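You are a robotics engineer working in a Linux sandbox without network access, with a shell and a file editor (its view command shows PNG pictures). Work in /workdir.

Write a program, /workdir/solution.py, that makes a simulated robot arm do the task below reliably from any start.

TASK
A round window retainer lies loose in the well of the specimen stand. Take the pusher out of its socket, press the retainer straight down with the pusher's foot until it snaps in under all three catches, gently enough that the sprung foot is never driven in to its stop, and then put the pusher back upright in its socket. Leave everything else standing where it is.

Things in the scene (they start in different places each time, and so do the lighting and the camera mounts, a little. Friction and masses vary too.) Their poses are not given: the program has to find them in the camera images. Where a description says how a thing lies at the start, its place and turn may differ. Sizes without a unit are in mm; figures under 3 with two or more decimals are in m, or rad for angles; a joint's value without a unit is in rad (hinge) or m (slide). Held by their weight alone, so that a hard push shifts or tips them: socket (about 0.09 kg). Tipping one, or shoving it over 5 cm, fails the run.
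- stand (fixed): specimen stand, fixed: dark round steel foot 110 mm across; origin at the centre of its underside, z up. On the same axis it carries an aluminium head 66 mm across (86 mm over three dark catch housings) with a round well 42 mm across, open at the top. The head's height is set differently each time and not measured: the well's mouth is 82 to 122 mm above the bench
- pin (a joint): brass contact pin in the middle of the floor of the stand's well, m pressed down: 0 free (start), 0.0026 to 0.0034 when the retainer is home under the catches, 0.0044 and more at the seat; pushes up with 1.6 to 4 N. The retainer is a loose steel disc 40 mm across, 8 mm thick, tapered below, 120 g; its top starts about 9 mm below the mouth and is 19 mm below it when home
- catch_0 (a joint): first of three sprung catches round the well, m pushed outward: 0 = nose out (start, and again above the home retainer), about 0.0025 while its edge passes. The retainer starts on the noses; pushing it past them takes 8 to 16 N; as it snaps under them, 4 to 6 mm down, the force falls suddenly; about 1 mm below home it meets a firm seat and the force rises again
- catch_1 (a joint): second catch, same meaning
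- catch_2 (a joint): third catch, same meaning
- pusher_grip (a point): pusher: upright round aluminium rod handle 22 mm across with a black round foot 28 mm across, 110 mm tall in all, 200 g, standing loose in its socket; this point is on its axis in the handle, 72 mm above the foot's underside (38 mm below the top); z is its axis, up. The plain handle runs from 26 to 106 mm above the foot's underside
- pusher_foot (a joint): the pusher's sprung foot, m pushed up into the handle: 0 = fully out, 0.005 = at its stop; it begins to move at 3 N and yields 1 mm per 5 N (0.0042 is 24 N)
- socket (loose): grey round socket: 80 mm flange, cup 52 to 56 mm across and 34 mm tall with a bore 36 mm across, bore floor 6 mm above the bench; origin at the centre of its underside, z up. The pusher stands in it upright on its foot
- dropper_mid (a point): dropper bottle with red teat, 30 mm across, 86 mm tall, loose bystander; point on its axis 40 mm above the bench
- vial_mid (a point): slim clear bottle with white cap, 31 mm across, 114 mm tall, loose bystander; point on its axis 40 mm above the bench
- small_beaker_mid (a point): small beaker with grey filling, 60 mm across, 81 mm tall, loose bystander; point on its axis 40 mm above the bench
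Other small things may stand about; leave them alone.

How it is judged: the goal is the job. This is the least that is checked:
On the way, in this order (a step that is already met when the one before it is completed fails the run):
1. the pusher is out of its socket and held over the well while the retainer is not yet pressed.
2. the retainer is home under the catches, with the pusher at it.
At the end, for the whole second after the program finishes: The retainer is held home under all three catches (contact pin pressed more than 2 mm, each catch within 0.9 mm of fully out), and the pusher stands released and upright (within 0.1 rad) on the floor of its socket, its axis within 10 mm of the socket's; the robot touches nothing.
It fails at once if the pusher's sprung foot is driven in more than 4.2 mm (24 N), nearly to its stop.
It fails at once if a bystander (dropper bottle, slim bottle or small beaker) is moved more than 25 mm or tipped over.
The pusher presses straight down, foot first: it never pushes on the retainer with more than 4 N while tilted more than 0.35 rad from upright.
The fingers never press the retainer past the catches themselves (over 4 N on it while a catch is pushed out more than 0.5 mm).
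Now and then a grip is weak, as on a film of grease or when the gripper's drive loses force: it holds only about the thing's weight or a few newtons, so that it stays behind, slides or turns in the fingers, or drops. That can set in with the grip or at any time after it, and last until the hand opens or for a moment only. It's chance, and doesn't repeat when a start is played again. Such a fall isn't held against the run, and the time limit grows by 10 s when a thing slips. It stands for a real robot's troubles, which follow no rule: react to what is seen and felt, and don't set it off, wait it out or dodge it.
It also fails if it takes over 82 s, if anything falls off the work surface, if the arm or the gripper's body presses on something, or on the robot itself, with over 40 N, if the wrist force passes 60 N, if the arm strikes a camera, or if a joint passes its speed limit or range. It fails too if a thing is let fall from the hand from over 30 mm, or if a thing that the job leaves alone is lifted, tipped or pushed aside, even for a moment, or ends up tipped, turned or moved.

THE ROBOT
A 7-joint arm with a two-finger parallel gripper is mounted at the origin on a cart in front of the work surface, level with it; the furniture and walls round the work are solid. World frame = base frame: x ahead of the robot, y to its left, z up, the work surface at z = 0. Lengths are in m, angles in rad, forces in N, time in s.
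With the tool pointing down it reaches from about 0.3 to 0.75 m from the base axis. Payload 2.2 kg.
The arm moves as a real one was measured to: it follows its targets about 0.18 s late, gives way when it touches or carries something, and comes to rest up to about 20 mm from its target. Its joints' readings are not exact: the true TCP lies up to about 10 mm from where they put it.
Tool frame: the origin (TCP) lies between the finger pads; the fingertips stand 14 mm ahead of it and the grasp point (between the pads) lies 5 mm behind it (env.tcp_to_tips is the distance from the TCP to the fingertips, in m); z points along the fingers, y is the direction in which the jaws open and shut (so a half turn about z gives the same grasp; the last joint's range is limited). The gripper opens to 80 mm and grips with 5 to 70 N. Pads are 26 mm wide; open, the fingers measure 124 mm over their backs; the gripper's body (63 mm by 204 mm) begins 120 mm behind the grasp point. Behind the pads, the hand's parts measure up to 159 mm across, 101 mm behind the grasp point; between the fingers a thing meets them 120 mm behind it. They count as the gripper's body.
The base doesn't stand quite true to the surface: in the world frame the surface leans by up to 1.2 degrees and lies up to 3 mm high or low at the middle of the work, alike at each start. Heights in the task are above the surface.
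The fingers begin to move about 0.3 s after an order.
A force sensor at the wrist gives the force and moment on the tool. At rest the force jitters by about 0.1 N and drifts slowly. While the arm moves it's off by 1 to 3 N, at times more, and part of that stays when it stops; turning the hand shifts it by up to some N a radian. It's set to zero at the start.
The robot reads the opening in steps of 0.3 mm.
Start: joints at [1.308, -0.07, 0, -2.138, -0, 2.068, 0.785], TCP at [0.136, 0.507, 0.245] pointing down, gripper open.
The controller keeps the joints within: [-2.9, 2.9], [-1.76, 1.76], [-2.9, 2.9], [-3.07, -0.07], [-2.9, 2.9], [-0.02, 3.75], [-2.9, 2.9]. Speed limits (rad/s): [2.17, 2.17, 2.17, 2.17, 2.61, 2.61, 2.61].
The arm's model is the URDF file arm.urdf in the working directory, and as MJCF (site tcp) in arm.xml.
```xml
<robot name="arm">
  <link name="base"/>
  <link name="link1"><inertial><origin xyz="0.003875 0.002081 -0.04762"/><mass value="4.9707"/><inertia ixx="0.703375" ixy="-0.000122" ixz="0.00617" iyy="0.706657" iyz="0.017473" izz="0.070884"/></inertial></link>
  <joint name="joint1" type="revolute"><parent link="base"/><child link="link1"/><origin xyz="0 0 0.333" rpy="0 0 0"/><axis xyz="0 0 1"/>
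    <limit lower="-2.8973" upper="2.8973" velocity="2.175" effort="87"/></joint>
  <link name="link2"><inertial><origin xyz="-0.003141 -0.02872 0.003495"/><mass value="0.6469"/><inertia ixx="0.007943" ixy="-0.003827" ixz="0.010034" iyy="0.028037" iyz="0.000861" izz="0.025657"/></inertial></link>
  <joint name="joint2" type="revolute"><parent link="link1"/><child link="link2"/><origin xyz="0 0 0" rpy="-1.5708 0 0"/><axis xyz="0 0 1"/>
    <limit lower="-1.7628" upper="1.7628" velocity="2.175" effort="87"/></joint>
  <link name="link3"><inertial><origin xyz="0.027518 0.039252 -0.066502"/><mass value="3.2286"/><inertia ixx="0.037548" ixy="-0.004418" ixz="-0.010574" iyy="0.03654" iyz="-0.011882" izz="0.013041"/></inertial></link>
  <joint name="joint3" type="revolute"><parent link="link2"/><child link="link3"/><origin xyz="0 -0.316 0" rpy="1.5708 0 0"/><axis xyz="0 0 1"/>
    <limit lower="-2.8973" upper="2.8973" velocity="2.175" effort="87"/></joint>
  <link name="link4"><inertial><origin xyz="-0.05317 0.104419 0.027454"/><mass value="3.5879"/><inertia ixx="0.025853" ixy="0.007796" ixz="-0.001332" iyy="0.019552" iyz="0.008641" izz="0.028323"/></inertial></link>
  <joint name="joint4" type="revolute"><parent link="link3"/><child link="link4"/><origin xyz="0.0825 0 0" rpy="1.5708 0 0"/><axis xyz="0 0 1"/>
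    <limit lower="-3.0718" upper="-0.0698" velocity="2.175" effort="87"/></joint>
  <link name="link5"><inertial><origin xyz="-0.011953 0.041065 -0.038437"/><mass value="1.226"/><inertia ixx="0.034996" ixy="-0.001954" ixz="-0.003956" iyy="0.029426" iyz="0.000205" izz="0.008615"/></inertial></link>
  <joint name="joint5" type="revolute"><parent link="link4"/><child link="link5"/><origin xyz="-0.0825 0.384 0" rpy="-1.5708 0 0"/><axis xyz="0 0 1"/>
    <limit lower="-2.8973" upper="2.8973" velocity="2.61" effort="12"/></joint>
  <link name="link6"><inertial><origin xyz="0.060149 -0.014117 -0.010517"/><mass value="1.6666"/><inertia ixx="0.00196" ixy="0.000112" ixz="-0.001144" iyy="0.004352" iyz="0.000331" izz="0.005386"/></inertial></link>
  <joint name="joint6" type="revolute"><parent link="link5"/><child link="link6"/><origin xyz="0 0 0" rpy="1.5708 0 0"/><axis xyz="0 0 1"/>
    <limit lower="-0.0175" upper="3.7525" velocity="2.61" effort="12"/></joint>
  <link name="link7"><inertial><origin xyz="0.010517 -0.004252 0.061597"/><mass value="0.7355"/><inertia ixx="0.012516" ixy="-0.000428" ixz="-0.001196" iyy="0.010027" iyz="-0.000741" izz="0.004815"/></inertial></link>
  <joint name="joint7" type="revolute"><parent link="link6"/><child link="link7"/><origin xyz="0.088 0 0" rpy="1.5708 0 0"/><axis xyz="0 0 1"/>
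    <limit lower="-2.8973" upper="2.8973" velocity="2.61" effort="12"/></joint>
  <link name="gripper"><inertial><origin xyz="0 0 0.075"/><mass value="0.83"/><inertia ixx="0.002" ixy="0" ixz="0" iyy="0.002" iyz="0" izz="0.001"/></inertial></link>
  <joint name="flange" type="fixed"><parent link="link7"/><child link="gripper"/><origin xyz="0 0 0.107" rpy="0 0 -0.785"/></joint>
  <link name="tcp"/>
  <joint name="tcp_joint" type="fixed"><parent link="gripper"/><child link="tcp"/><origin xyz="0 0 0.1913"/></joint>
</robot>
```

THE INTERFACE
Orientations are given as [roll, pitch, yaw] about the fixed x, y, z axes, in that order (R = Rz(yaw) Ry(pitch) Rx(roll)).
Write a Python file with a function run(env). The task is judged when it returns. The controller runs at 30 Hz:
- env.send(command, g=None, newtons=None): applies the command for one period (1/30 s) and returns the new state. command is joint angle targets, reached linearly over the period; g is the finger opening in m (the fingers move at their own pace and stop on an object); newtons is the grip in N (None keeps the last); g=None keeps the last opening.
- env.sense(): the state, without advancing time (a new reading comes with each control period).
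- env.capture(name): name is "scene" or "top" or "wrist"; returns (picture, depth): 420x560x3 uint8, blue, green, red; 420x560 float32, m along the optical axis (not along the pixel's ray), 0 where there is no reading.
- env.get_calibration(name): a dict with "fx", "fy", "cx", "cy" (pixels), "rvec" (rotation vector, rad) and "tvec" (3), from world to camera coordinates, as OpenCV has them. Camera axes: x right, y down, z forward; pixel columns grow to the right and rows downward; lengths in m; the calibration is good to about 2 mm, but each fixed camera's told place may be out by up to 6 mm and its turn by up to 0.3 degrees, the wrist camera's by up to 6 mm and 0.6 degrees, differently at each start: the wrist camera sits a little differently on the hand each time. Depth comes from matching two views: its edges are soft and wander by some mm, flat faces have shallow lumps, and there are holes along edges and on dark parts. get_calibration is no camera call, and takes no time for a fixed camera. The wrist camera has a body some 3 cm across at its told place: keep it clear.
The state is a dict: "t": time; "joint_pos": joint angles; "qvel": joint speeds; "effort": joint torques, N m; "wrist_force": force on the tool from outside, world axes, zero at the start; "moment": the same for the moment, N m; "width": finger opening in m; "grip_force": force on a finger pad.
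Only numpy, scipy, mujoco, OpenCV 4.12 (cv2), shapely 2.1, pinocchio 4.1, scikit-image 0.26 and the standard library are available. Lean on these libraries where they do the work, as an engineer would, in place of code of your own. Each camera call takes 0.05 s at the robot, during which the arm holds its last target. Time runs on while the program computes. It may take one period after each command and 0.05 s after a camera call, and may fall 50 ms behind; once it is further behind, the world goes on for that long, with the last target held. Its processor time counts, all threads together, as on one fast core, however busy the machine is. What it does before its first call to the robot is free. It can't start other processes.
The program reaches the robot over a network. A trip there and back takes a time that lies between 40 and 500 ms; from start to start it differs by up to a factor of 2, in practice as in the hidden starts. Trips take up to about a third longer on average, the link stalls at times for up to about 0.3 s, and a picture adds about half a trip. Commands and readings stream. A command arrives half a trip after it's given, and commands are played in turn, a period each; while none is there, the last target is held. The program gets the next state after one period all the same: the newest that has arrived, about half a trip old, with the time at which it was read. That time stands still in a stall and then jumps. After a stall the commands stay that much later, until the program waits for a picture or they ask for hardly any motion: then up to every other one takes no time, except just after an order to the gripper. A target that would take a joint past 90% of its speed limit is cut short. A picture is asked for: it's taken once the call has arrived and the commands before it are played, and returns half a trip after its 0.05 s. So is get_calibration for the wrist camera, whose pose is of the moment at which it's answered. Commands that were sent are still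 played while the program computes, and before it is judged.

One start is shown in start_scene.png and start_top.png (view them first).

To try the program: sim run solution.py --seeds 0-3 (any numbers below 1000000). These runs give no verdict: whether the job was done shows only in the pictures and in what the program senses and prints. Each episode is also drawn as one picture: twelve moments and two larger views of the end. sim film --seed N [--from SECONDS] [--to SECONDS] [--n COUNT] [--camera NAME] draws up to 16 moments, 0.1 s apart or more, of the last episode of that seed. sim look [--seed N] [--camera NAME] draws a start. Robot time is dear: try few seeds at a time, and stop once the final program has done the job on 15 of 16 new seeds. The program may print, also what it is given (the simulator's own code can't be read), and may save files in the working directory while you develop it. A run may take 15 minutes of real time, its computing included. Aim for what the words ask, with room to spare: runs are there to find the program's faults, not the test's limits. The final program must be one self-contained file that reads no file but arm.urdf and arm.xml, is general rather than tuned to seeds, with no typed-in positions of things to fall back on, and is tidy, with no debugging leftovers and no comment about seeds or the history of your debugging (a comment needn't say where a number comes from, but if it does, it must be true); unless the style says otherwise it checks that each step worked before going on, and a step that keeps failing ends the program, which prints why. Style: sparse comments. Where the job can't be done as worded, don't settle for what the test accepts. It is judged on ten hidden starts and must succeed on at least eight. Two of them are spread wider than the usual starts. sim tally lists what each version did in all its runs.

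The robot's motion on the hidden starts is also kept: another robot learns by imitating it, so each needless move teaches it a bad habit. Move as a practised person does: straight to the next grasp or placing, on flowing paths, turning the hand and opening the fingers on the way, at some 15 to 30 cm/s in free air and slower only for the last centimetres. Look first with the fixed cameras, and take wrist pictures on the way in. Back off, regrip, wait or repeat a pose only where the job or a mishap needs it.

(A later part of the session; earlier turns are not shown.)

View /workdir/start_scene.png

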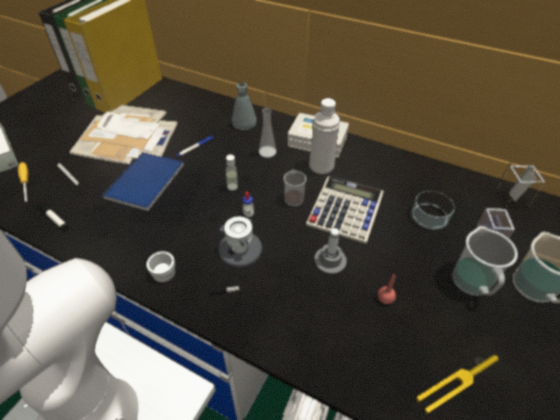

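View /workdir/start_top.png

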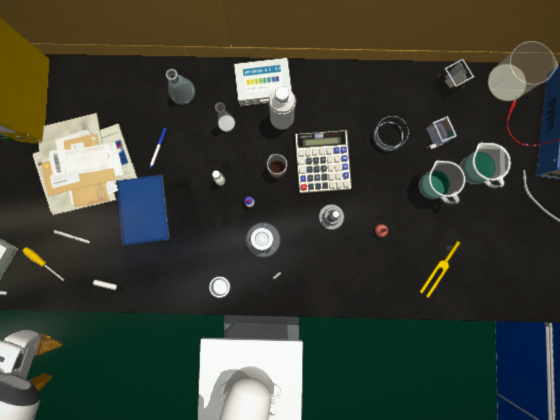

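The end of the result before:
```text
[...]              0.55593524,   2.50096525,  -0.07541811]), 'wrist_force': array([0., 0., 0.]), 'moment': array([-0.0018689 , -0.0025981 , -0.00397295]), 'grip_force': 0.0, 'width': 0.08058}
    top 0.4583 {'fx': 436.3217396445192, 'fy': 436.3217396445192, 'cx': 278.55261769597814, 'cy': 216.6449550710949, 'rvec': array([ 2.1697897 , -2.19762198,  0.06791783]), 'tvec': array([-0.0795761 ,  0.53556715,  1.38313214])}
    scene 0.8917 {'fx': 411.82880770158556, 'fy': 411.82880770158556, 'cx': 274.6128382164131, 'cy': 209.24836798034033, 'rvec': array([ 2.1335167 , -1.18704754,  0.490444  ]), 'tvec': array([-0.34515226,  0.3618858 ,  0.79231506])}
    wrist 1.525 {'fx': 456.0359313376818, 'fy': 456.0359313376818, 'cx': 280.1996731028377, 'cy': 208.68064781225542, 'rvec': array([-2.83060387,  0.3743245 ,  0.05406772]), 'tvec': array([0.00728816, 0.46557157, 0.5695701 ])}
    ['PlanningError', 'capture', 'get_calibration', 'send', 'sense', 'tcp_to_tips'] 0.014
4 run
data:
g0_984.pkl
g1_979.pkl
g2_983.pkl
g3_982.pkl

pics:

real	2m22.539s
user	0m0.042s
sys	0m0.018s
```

```bash
cd /workdir; ls -la . pics; cat > v.py <<'E'
import pickle,glob,cv2,numpy as np
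def cloud(dep,c):
    v,u=np.indices(dep.shape)
    P=np.stack([(u-c['cx'])/c['fx']*dep,(v-c['cy'])/c['fy']*dep,dep],-1)
    R=cv2.Rodrigues(np.array(c['rvec']))[0]
    return (P-c['tvec'])@R
if __name__=="__main__":
  for n in ('top','scene'):
    rows=[]
    for f in sorted(glob.glob('data/g*')):
        d=pickle.load(open(f,'rb'))
        (im,dep),c=d[n]
        R=cv2.Rodrigues(np.array(c['rvec']))[0]; print(n,-R.T@c['tvec'])
        W=cloud(dep,c)
        z=cv2.applyColorMap(np.clip((W[...,2]+.02)/.17*255,0,255).astype('u1'),cv2.COLORMAP_TURBO); z[dep==0]=0
        sl=np.s_[130:320,150:400]
        rows.append(cv2.resize(np.vstack([im[sl],z[sl]]),None,fx=2,fy=2,interpolation=cv2.INTER_NEAREST))
    cv2.imwrite(f'{n}.png',np.hstack(rows))
E
python3 v.py
```

View /workdir/top.png

View /workdir/scene.png

```text
.:
total 692
drwxr-xr-x  4 agent agent   4096 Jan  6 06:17 .
drwxr-xr-x 23 root  root    4096 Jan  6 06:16 ..
-rw-r--r--  1 agent agent   3568 Jan  1  1970 arm.urdf
-rw-r--r--  1 agent agent   2537 Jan  1  1970 arm.xml
drwxr-xr-x  2 agent agent   4096 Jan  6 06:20 data
-rw-r--r--  1 agent agent    423 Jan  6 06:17 grab.py
drwxr-xr-x  2 agent agent   4096 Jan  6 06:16 pics
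-rw-r--r--  1 agent agent 385968 Jan  1  1970 start_scene.png
-rw-r--r--  1 agent agent 289548 Jan  1  1970 start_top.png

pics:
total 8
drwxr-xr-x 2 agent agent 4096 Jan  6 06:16 .
drwxr-xr-x 4 agent agent 4096 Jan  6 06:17 ..
top [ 0.43889594 -0.09429431  1.41587357]
top [ 0.43748488 -0.07559363  1.39663692]
top [ 0.43723482 -0.08627035  1.39212162]
top [ 0.4236756  -0.093884    1.42104698]
scene [-0.06652238 -0.4320542   0.82870894]
scene [-0.07148554 -0.44339072  0.81584654]
scene [-0.05529895 -0.42501405  0.81847781]
scene [-0.07610022 -0.44371722  0.82446485]
```

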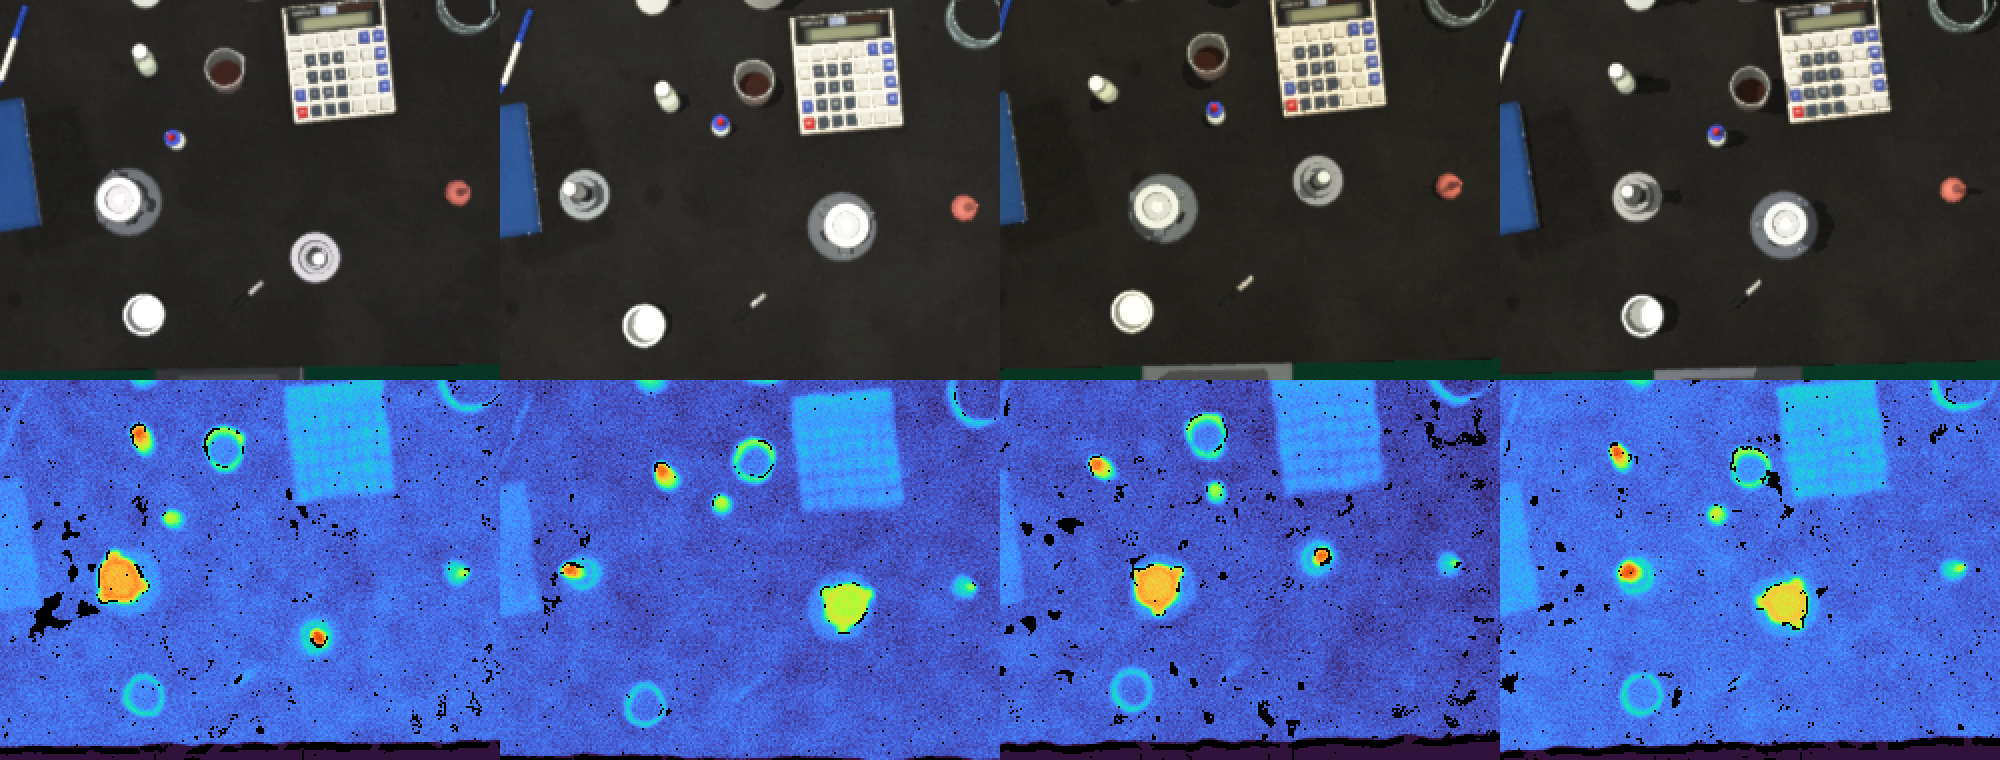

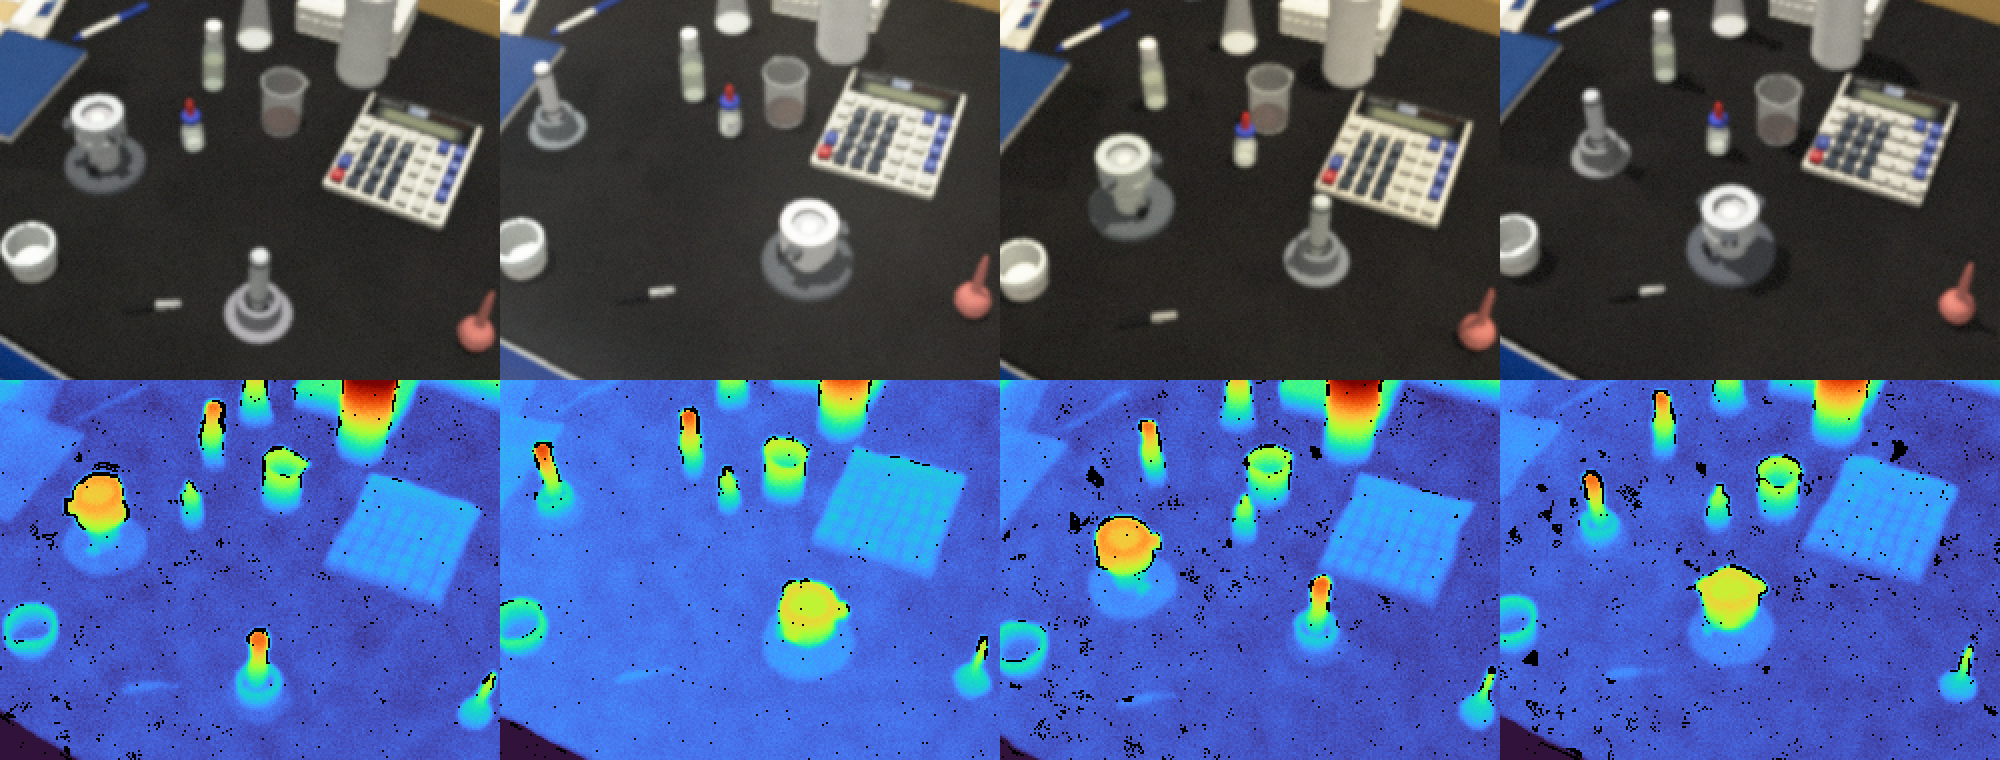

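```bash
cd /workdir; cat > v2.py <<'E'
import pickle,glob,cv2,numpy as np,mujoco
from v import cloud
np.set_printoptions(precision=4,suppress=True)
m=mujoco.MjModel.from_xml_path('arm.xml');D=mujoco.MjData(m)
rows=[]
for f in sorted(glob.glob('data/g*')):
    d=pickle.load(open(f,'rb'))
    (im,dep),c=d['wrist']
    D.qpos[:]=d['s']['joint_pos'];mujoco.mj_forward(m,D)
    Rt=D.site_xmat[0].reshape(3,3);p=D.site_xpos[0]
    R=cv2.Rodrigues(np.array(c['rvec']))[0]
    print(p,Rt,'\ncam',Rt.T@(-R.T@c['tvec']-p),'\n',Rt.T@R.T, dep[dep>0].min())
    z=cv2.applyColorMap(np.clip(dep/.5*255,0,255).astype('u1'),cv2.COLORMAP_TURBO); z[dep==0]=0
    rows.append(np.vstack([im,z]))
cv2.imwrite('w.png',np.hstack(rows))
E
python3 v2.py
```

View /workdir/w.png

```text
[0.1363 0.5067 0.2429] [[ 0.2598  0.9657 -0.0011]
 [ 0.9657 -0.2598 -0.004 ]
 [-0.0041 -0.     -1.    ]] 
cam [ 0.0829 -0.0073 -0.1711] 
 [[-0.0001 -0.9599 -0.2804]
 [ 1.     -0.0002  0.0001]
 [-0.0002 -0.2804  0.9599]] 0.09626252
[0.1363 0.5067 0.2429] [[ 0.2598  0.9657 -0.0011]
 [ 0.9657 -0.2598 -0.004 ]
 [-0.0041 -0.     -1.    ]] 
cam [ 0.0829 -0.0073 -0.1711] 
 [[-0.0001 -0.9599 -0.2804]
 [ 1.     -0.0002  0.0001]
 [-0.0002 -0.2804  0.9599]] 0.10104637
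[0.1363 0.5067 0.2429] [[ 0.2598  0.9657 -0.0011]
 [ 0.9657 -0.2598 -0.004 ]
 [-0.0041 -0.     -1.    ]] 
cam [ 0.0829 -0.0073 -0.1711] 
 [[-0.0001 -0.9599 -0.2804]
 [ 1.     -0.0002  0.0001]
 [-0.0002 -0.2804  0.9599]] 0.09930567
[0.1363 0.5067 0.2429] [[ 0.2598  0.9657 -0.0011]
 [ 0.9657 -0.2598 -0.004 ]
 [-0.0041 -0.     -1.    ]] 
cam [ 0.0829 -0.0073 -0.1711] 
 [[-0.0001 -0.9599 -0.2804]
 [ 1.     -0.0002  0.0001]
 [-0.0002 -0.2804  0.9599]] 0.10288566
```

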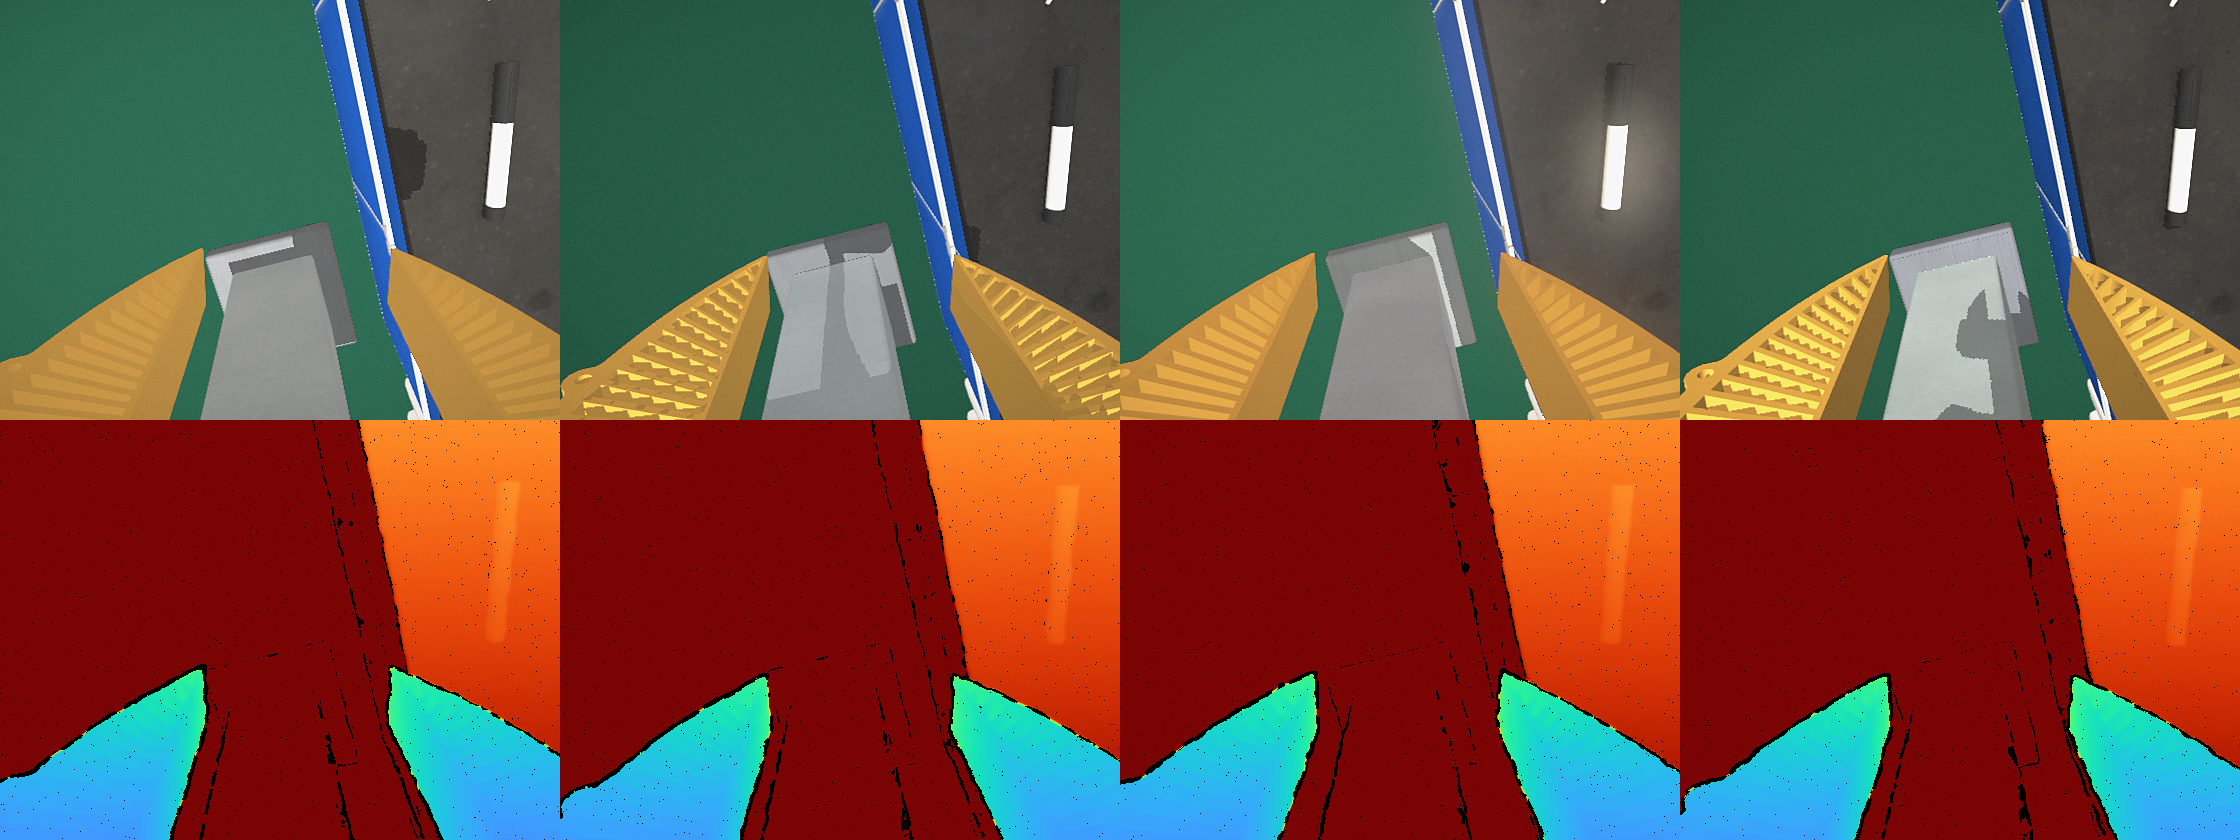

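```bash
cd /workdir; python3 -c "import matplotlib; print(matplotlib.__version__)"; cat > v3.py <<'E'
import pickle,glob,cv2,numpy as np,mujoco
from v import cloud
np.set_printoptions(precision=1,suppress=True)
m=mujoco.MjModel.from_xml_path('arm.xml');D=mujoco.MjData(m)
rows=[]
for f in sorted(glob.glob('data/g*')):
    d=pickle.load(open(f,'rb'))
    (im,dep),c=d['wrist']
    D.qpos[:]=d['s']['joint_pos'];mujoco.mj_forward(m,D)
    Rt=D.site_xmat[0].reshape(3,3);p=D.site_xpos[0]
    P=(cloud(dep,c)-p)@Rt*1000
    hsv=cv2.cvtColor(im,cv2.COLOR_BGR2HSV)
    mk=(hsv[...,0]>10)&(hsv[...,0]<30)&(hsv[...,1]>100)
    ok=cv2.erode((mk&(dep>0)&(dep<.25)).astype('u1'),np.ones((5,5)))>0
    Q=P[ok]
    img=np.zeros((400,1200,3),'u1')
    for k,(a,b) in enumerate([(1,2),(0,2),(1,0)]):
        x=(Q[:,a]*2.5+200).astype(int).clip(0,399)+400*k;y=(Q[:,b]*2.5+(300 if b==2 else 200)).astype(int).clip(0,399)
        img[y,x]=255
        cv2.line(img,(200+400*k,0),(200+400*k,399),(0,0,255));cv2.line(img,(400*k,300 if b==2 else 200),(400*k+399,300 if b==2 else 200),(0,0,255))
    rows.append(img)
    for sl in (np.s_[:,:290],np.s_[:,290:]):
        v,u=np.nonzero(mk[sl]);i=v.argmin();print(f,u[i],v[i])
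    for sg in(-1,1):
      for z0 in (-60,-40,-20,0):
        q=Q[(Q[:,1]*sg>0)&(abs(Q[:,2]-z0)<5)]
        print(sg,z0,np.percentile(q[:,0],[2,50,80,98]),np.percentile(q[:,1]*sg,[2,20,50,98]))
cv2.imwrite('w.png',np.vstack(rows))
for f in sorted(glob.glob('data/g*')):
    d=pickle.load(open(f,'rb'))
    for n in('top','scene'):
        (im,dep),c=d[n];W=cloud(dep,c)[dep>0]
        W=W[(abs(W[:,0]-.52)<.2)&(abs(W[:,1])<.35)]
        A=np.c_[W[:,0]-.5,W[:,1],np.ones(len(W))];k=abs(W[:,2])<.02
        for _ in range(5):
            co=np.linalg.lstsq(A[k],W[k,2],rcond=None)[0];r=W[:,2]-A@co;k=abs(r)<.006
        print(n,co*1000,r[k].std()*1000)
E
python3 v3.py
```

View /workdir/w.png

```text
data/g0_984.pkl 200 248
data/g0_984.pkl 68 0
-1 -60 [-7.5 11.3 12.3 12.9] [39.4 39.8 50.6 69.9]
-1 -40 [-7.7 10.7 12.2 12.8] [39.4 39.9 48.7 64.1]
-1 -20 [-8.2  9.7 11.7 12.6] [39.3 39.8 44.4 55.8]
-1 0 [-7.5 10.  11.7 12.3] [39.4 39.9 41.7 47.7]
1 -60 [-9.3 10.7 12.2 12.9] [39.8 40.3 48.8 68.6]
1 -40 [-9.8 10.1 12.1 12.7] [39.8 40.2 46.1 64.1]
1 -20 [-8.1  9.1 11.9 12.8] [39.6 40.  42.6 56.1]
1 0 [-9.   7.1 11.2 12.4] [39.6 39.8 40.1 47.6]
data/g1_979.pkl 205 255
data/g1_979.pkl 68 0
-1 -60 [-10.6   7.7   8.6   9.2] [37.5 38.1 49.8 67.9]
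-1 -40 [-11.6   6.9   8.6   9.4] [37.8 38.2 46.1 62.3]
-1 -20 [-10.7   6.2   8.3   9.1] [37.9 38.4 43.5 54.7]
-1 0 [-10.6   6.1   8.3   9.3] [37.8 38.2 39.2 46. ]
1 -60 [-12.4   7.3   8.8   9.6] [41.7 42.3 50.6 70.1]
1 -40 [-13.1   6.5   8.6   9.3] [41.7 42.1 48.6 65.8]
1 -20 [-12.3   4.8   8.2   9.3] [41.3 41.8 42.7 57.9]
1 0 [-12.7   4.3   7.8   9. ] [41.1 41.5 41.9 49.6]
data/g2_983.pkl 190 253
data/g2_983.pkl 110 235
-1 -60 [-10.3   8.3   9.3   9.9] [43.7 44.2 55.7 74.8]
-1 -40 [-11.3   7.4   9.1   9.9] [43.7 44.1 51.7 68.3]
-1 -20 [-11.9   6.8   9.1   9.7] [43.8 44.3 49.3 60.9]
-1 0 [-11.5   6.3   8.6   9.5] [43.7 44.2 44.8 53.1]
1 -60 [-10.4   8.4   9.6  10.3] [35.7 36.2 46.7 66.4]
1 -40 [-11.9   7.3   9.4  10.2] [35.6 36.  43.2 60.6]
1 -20 [-11.1   5.9   9.   10. ] [35.8 36.1 38.1 53. ]
1 0 [-11.8   6.5   8.8   9.7] [35.7 36.  36.7 44.6]
data/g3_982.pkl 203 255
data/g3_982.pkl 71 0
-1 -60 [-11.6   6.8   7.7   8.3] [39.2 39.6 51.6 71. ]
-1 -40 [-12.2   5.9   7.4   8.2] [38.9 39.4 47.7 64.5]
-1 -20 [-11.7   5.3   7.2   8.1] [38.7 39.1 45.8 56.9]
-1 0 [-11.8   5.1   6.9   7.6] [38.8 39.  42.4 48. ]
1 -60 [-12.7   6.    7.3   8. ] [40.4 40.9 50.5 69.7]
1 -40 [-13.8   5.4   7.    7.7] [40.3 40.8 50.  66. ]
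1 -20 [-13.7   3.7   6.5   7.5] [40.3 40.9 44.6 58.2]
1 0 [-13.7   4.    6.4   7.6] [40.6 41.  41.5 49.9]
top [-6.   0.4  1.1] 2.823025676983285
scene [-4.3  0.4 -4. ] 2.0441461602829842
top [-4.6  4.6 -2.5] 2.8139990266618296
scene [-9.3  7.9  3.5] 1.9771540024146583
top [-6.3  7.8 -3.1] 2.816464180675445
scene [-3.8  7.  -2.8] 2.0018976795895145
top [-5.9  4.7  2.7] 2.842601172953661
scene [-4.9  8.4 -2.6] 2.0694048948899515
Traceback (most recent call last):
  File "<string>", line 1, in <module>
    import matplotlib; print(matplotlib.__version__)
    ^^^^^^^^^^^^^^^^^
ModuleNotFoundError: No module named 'matplotlib'
```

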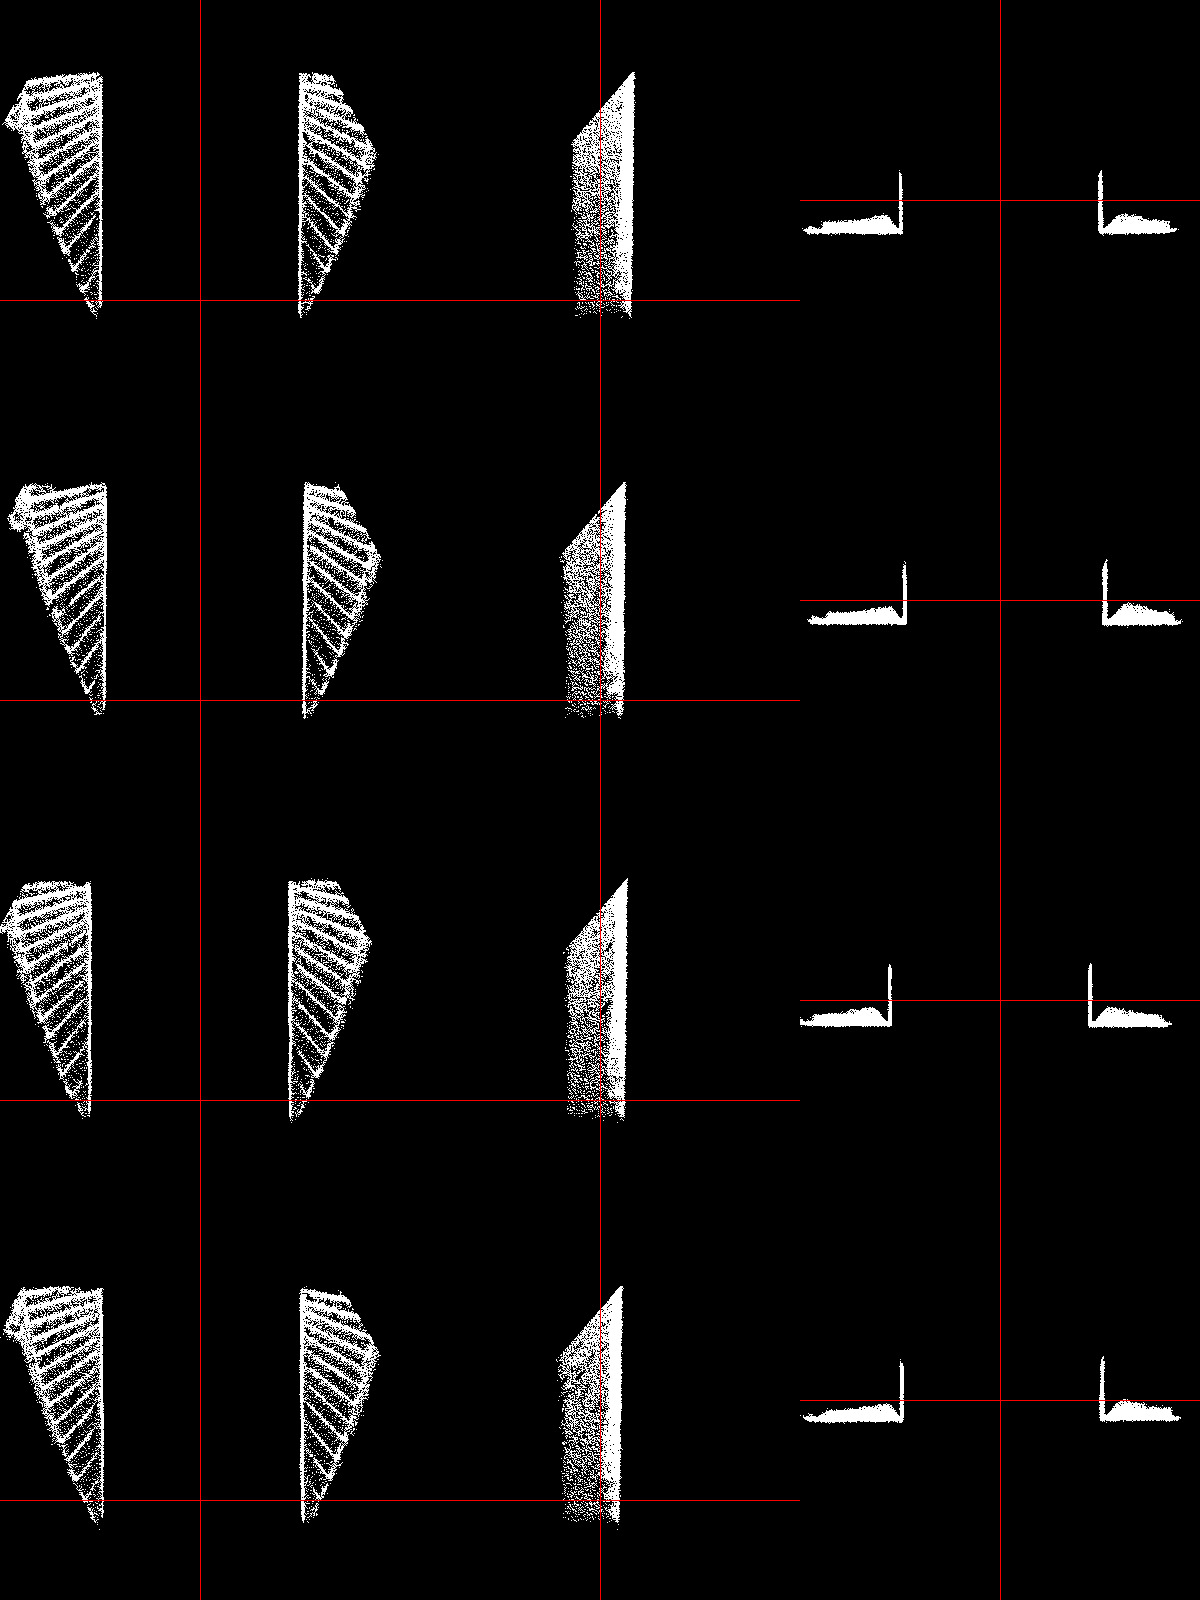

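```bash
cd /workdir; cat > probe.py <<'E'
import numpy as np, pickle, mujoco, cv2, os
from scipy import ndimage as ni
from scipy.spatial.transform import Rotation as Ro
m=mujoco.MjModel.from_xml_path('arm.xml');D=mujoco.MjData(m)
def fk(q):
    D.qpos[:]=q;mujoco.mj_kinematics(m,D);mujoco.mj_comPos(m,D)
    J=np.zeros((6,7));mujoco.mj_jacSite(m,D,J[:3],J[3:],0)
    return D.site_xpos[0].copy(),D.site_xmat[0].reshape(3,3).copy(),J
def ik(p,R,q):
    q=q.copy()
    for _ in range(4):
        a,B,J=fk(q);e=np.r_[p-a,Ro.from_matrix(R@B.T).as_rotvec()]
        k=[0,1,3,4,5,6];q[k]+=np.linalg.solve(J[:,k],e)
    return q
def down(y): return Ro.from_euler('xyz',[np.pi,0,y]).as_matrix()
def cloud(dep,c):
    v,u=np.indices(dep.shape)
    P=np.stack([(u-c['cx'])/c['fx']*dep,(v-c['cy'])/c['fy']*dep,dep],-1)
    return (P-c['tvec'])@cv2.Rodrigues(np.array(c['rvec']))[0]
def rough(d):
    (im,dep),c=d;W=cloud(dep,c);ok=(dep>0)&(abs(W[...,0]-.48)<.14)&(abs(W[...,1])<.25)
    L,n=ni.label(ok&(W[...,2]>.065));P=W[ok];B=[]
    for i in range(1,n+1):
        Q=W[L==i]
        if len(Q)<12: continue
        xy=Q[Q[:,2]>np.percentile(Q[:,2],40)][:,:2].mean(0);r=np.hypot(*(P[:,:2]-xy).T)
        B.append((len(Q),np.median(P[(r>.018)&(r<.028),2]),xy,np.percentile(Q[:,2],80)))
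    B.sort(key=lambda b:-b[0]);print(B)
    return B[0],max([b for b in B[1:] if b[3]>.095],key=lambda b:b[1])
def run(env):
    log=[];pics=[];d={}
    for n in("top","scene","wrist"): d[n]=(env.capture(n),env.get_calibration(n))
    d['s']=env.sense()
    st,pu=rough(d['top'])
    S=dict(q=np.array([1.308,-0.07,0,-2.138,0,2.068,.785]),yaw=1.308);S['p']=fk(S['q'])[0]
    def mv(p,yaw,T,g=None):
        p0,y0=S['p'],S['yaw'];n=int(T*30);p=np.array(p)
        for i in range(1,n+1):
            u=i/n;s=u**3*(10-15*u+6*u*u)
            S['q']=ik(p0+(p-p0)*s,down(y0+(yaw-y0)*s),S['q']);log.append((S['q'],env.send(S['q'],g)))
        S['p'],S['yaw']=p,yaw
    def pic():
        mv(S['p'],S['yaw'],.8);pics.append((env.capture('wrist'),env.sense(),env.get_calibration('wrist')))
    mv([*pu[2],.19],0,3,.055);pic()
    mv([*pu[2],.15],0,1);pic()
    mv([*pu[2],.22],0,1)
    mv([*st[2],st[3]+.11],0,1.5);pic()
    mv([*st[2],st[3]+.06],0,1);pic()
    p=S['p']
    for dd in([0,0,.02],[0,0,0],[.02,0,0],[0,0,0],[0,.02,0],[0,0,0]):
        mv(p+dd,0,2);mv(S['p'],0,.5)
    pickle.dump(dict(d=d,log=log,pics=pics),open(f'data/p{len(os.listdir("data"))}_{os.getpid()}.pkl','wb'))
E
time sim run probe.py --seeds 4-5; ls data pics
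cat > plot.py <<'E'
import numpy as np,cv2
COL=[(0,0,220),(0,150,0),(220,0,0),(0,150,200),(180,0,180),(160,160,0),(0,0,0)]
def plot(panels,f,W=1600,H=220):
    out=[]
    for name,t,Y in panels:
        Y=np.array(Y,float).reshape(len(t),-1);t=np.array(t);im=np.full((H,W,3),255,'u1');lo,hi=np.nanmin(Y),np.nanmax(Y)+1e-9
        X=lambda a:60+(a-t.min())/(np.ptp(t))*(W-70);Z=lambda y:H-15-(y-lo)/(hi-lo)*(H-30)
        st=10**np.floor(np.log10((hi-lo)/2));st*=1 if (hi-lo)/st<9 else 2
        for y in np.arange(np.ceil(lo/st)*st,hi,st):
            cv2.line(im,(60,int(Z(y))),(W,int(Z(y))),(225,)*3);cv2.putText(im,f'{y:.4g}',(2,int(Z(y))+4),0,.4,(0,0,0))
        for a in np.arange(np.ceil(t.min()),t.max()):
            cv2.line(im,(int(X(a)),0),(int(X(a)),H),(225,)*3);cv2.putText(im,f'{a:.0f}',(int(X(a)),H-2),0,.4,(0,0,0))
        for k in range(Y.shape[1]): cv2.polylines(im,[np.c_[X(t),Z(Y[:,k])].astype('i4')],False,COL[k%7],1,cv2.LINE_AA)
        cv2.putText(im,name,(70,14),0,.5,(0,0,0));out.append(im)
    cv2.imwrite(f,np.vstack(out))
E
cat > a1.py <<'E'
import pickle,glob,numpy as np,cv2
from probe import *
from plot import plot
P=[];rows=[]
for f in sorted(glob.glob('data/p*')):
    d=pickle.load(open(f,'rb'));L=d['log']
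    t=np.array([s['t'] for q,s in L]);qc=np.array([q for q,s in L]);q=np.array([s['joint_pos'] for q,s in L])
    pc=np.array([fk(a)[0] for a in qc]);p=np.array([fk(a)[0] for a in q])
    i=np.arange(len(t))/30
    P+=[('qerr mrad',i,np.clip((qc-q)*1e3,-40,40)),('perr',i,np.clip((pc-p)*1e3,-25,25)),('F',i,[s['wrist_force'] for q,s in L]),('t-i',i,t-i)]
    rows.append(np.hstack([x[0][0] for x in d['pics']]))
plot(P,'a.png');cv2.imwrite('w.png',np.vstack(rows))
E
python3 a1.py
```

View /workdir/w.png

View /workdir/a.png

```text
seed 4: ran (32.48 s, 1.13 s of it while the program computed)
  peaks (forces smoothed over 0.04 s; joint_speed as a share of its limit): {'wrist_N': 2.98, 'joint_speed': 0.38}
  printed:
    [(393, np.float64(0.09114300592671307), array([ 0.45938432, -0.14541199]), np.float64(0.09226967150557579)), (59, np.float64(0.021308712136463605), array([0.49739801, 0.08853663]), np.float64(0.10706594470149343))]
seed 5: ran (31.4 s, 0.91 s of it while the program computed)
  peaks (forces smoothed over 0.04 s; joint_speed as a share of its limit): {'wrist_N': 1.29, 'joint_speed': 0.63}
  printed:
    [(346, np.float64(0.08124219512821966), array([0.44854008, 0.04972313]), np.float64(0.08224009332380869)), (36, np.float64(0.015813019140160117), array([ 0.45629178, -0.19771225]), np.float64(0.10433396375509746))]
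seed 4 drawn, picture: /workdir/pics/film_6_4.png
seed 5 drawn, picture: /workdir/pics/film_6_5.png
2 run
data:
g0_984.pkl
g1_979.pkl
g2_983.pkl
g3_982.pkl
p4_1124.pkl
p5_1125.pkl

pics:
film_6_4.png
film_6_5.png

real	4m32.505s
user	0m0.123s
sys	0m0.244s
```

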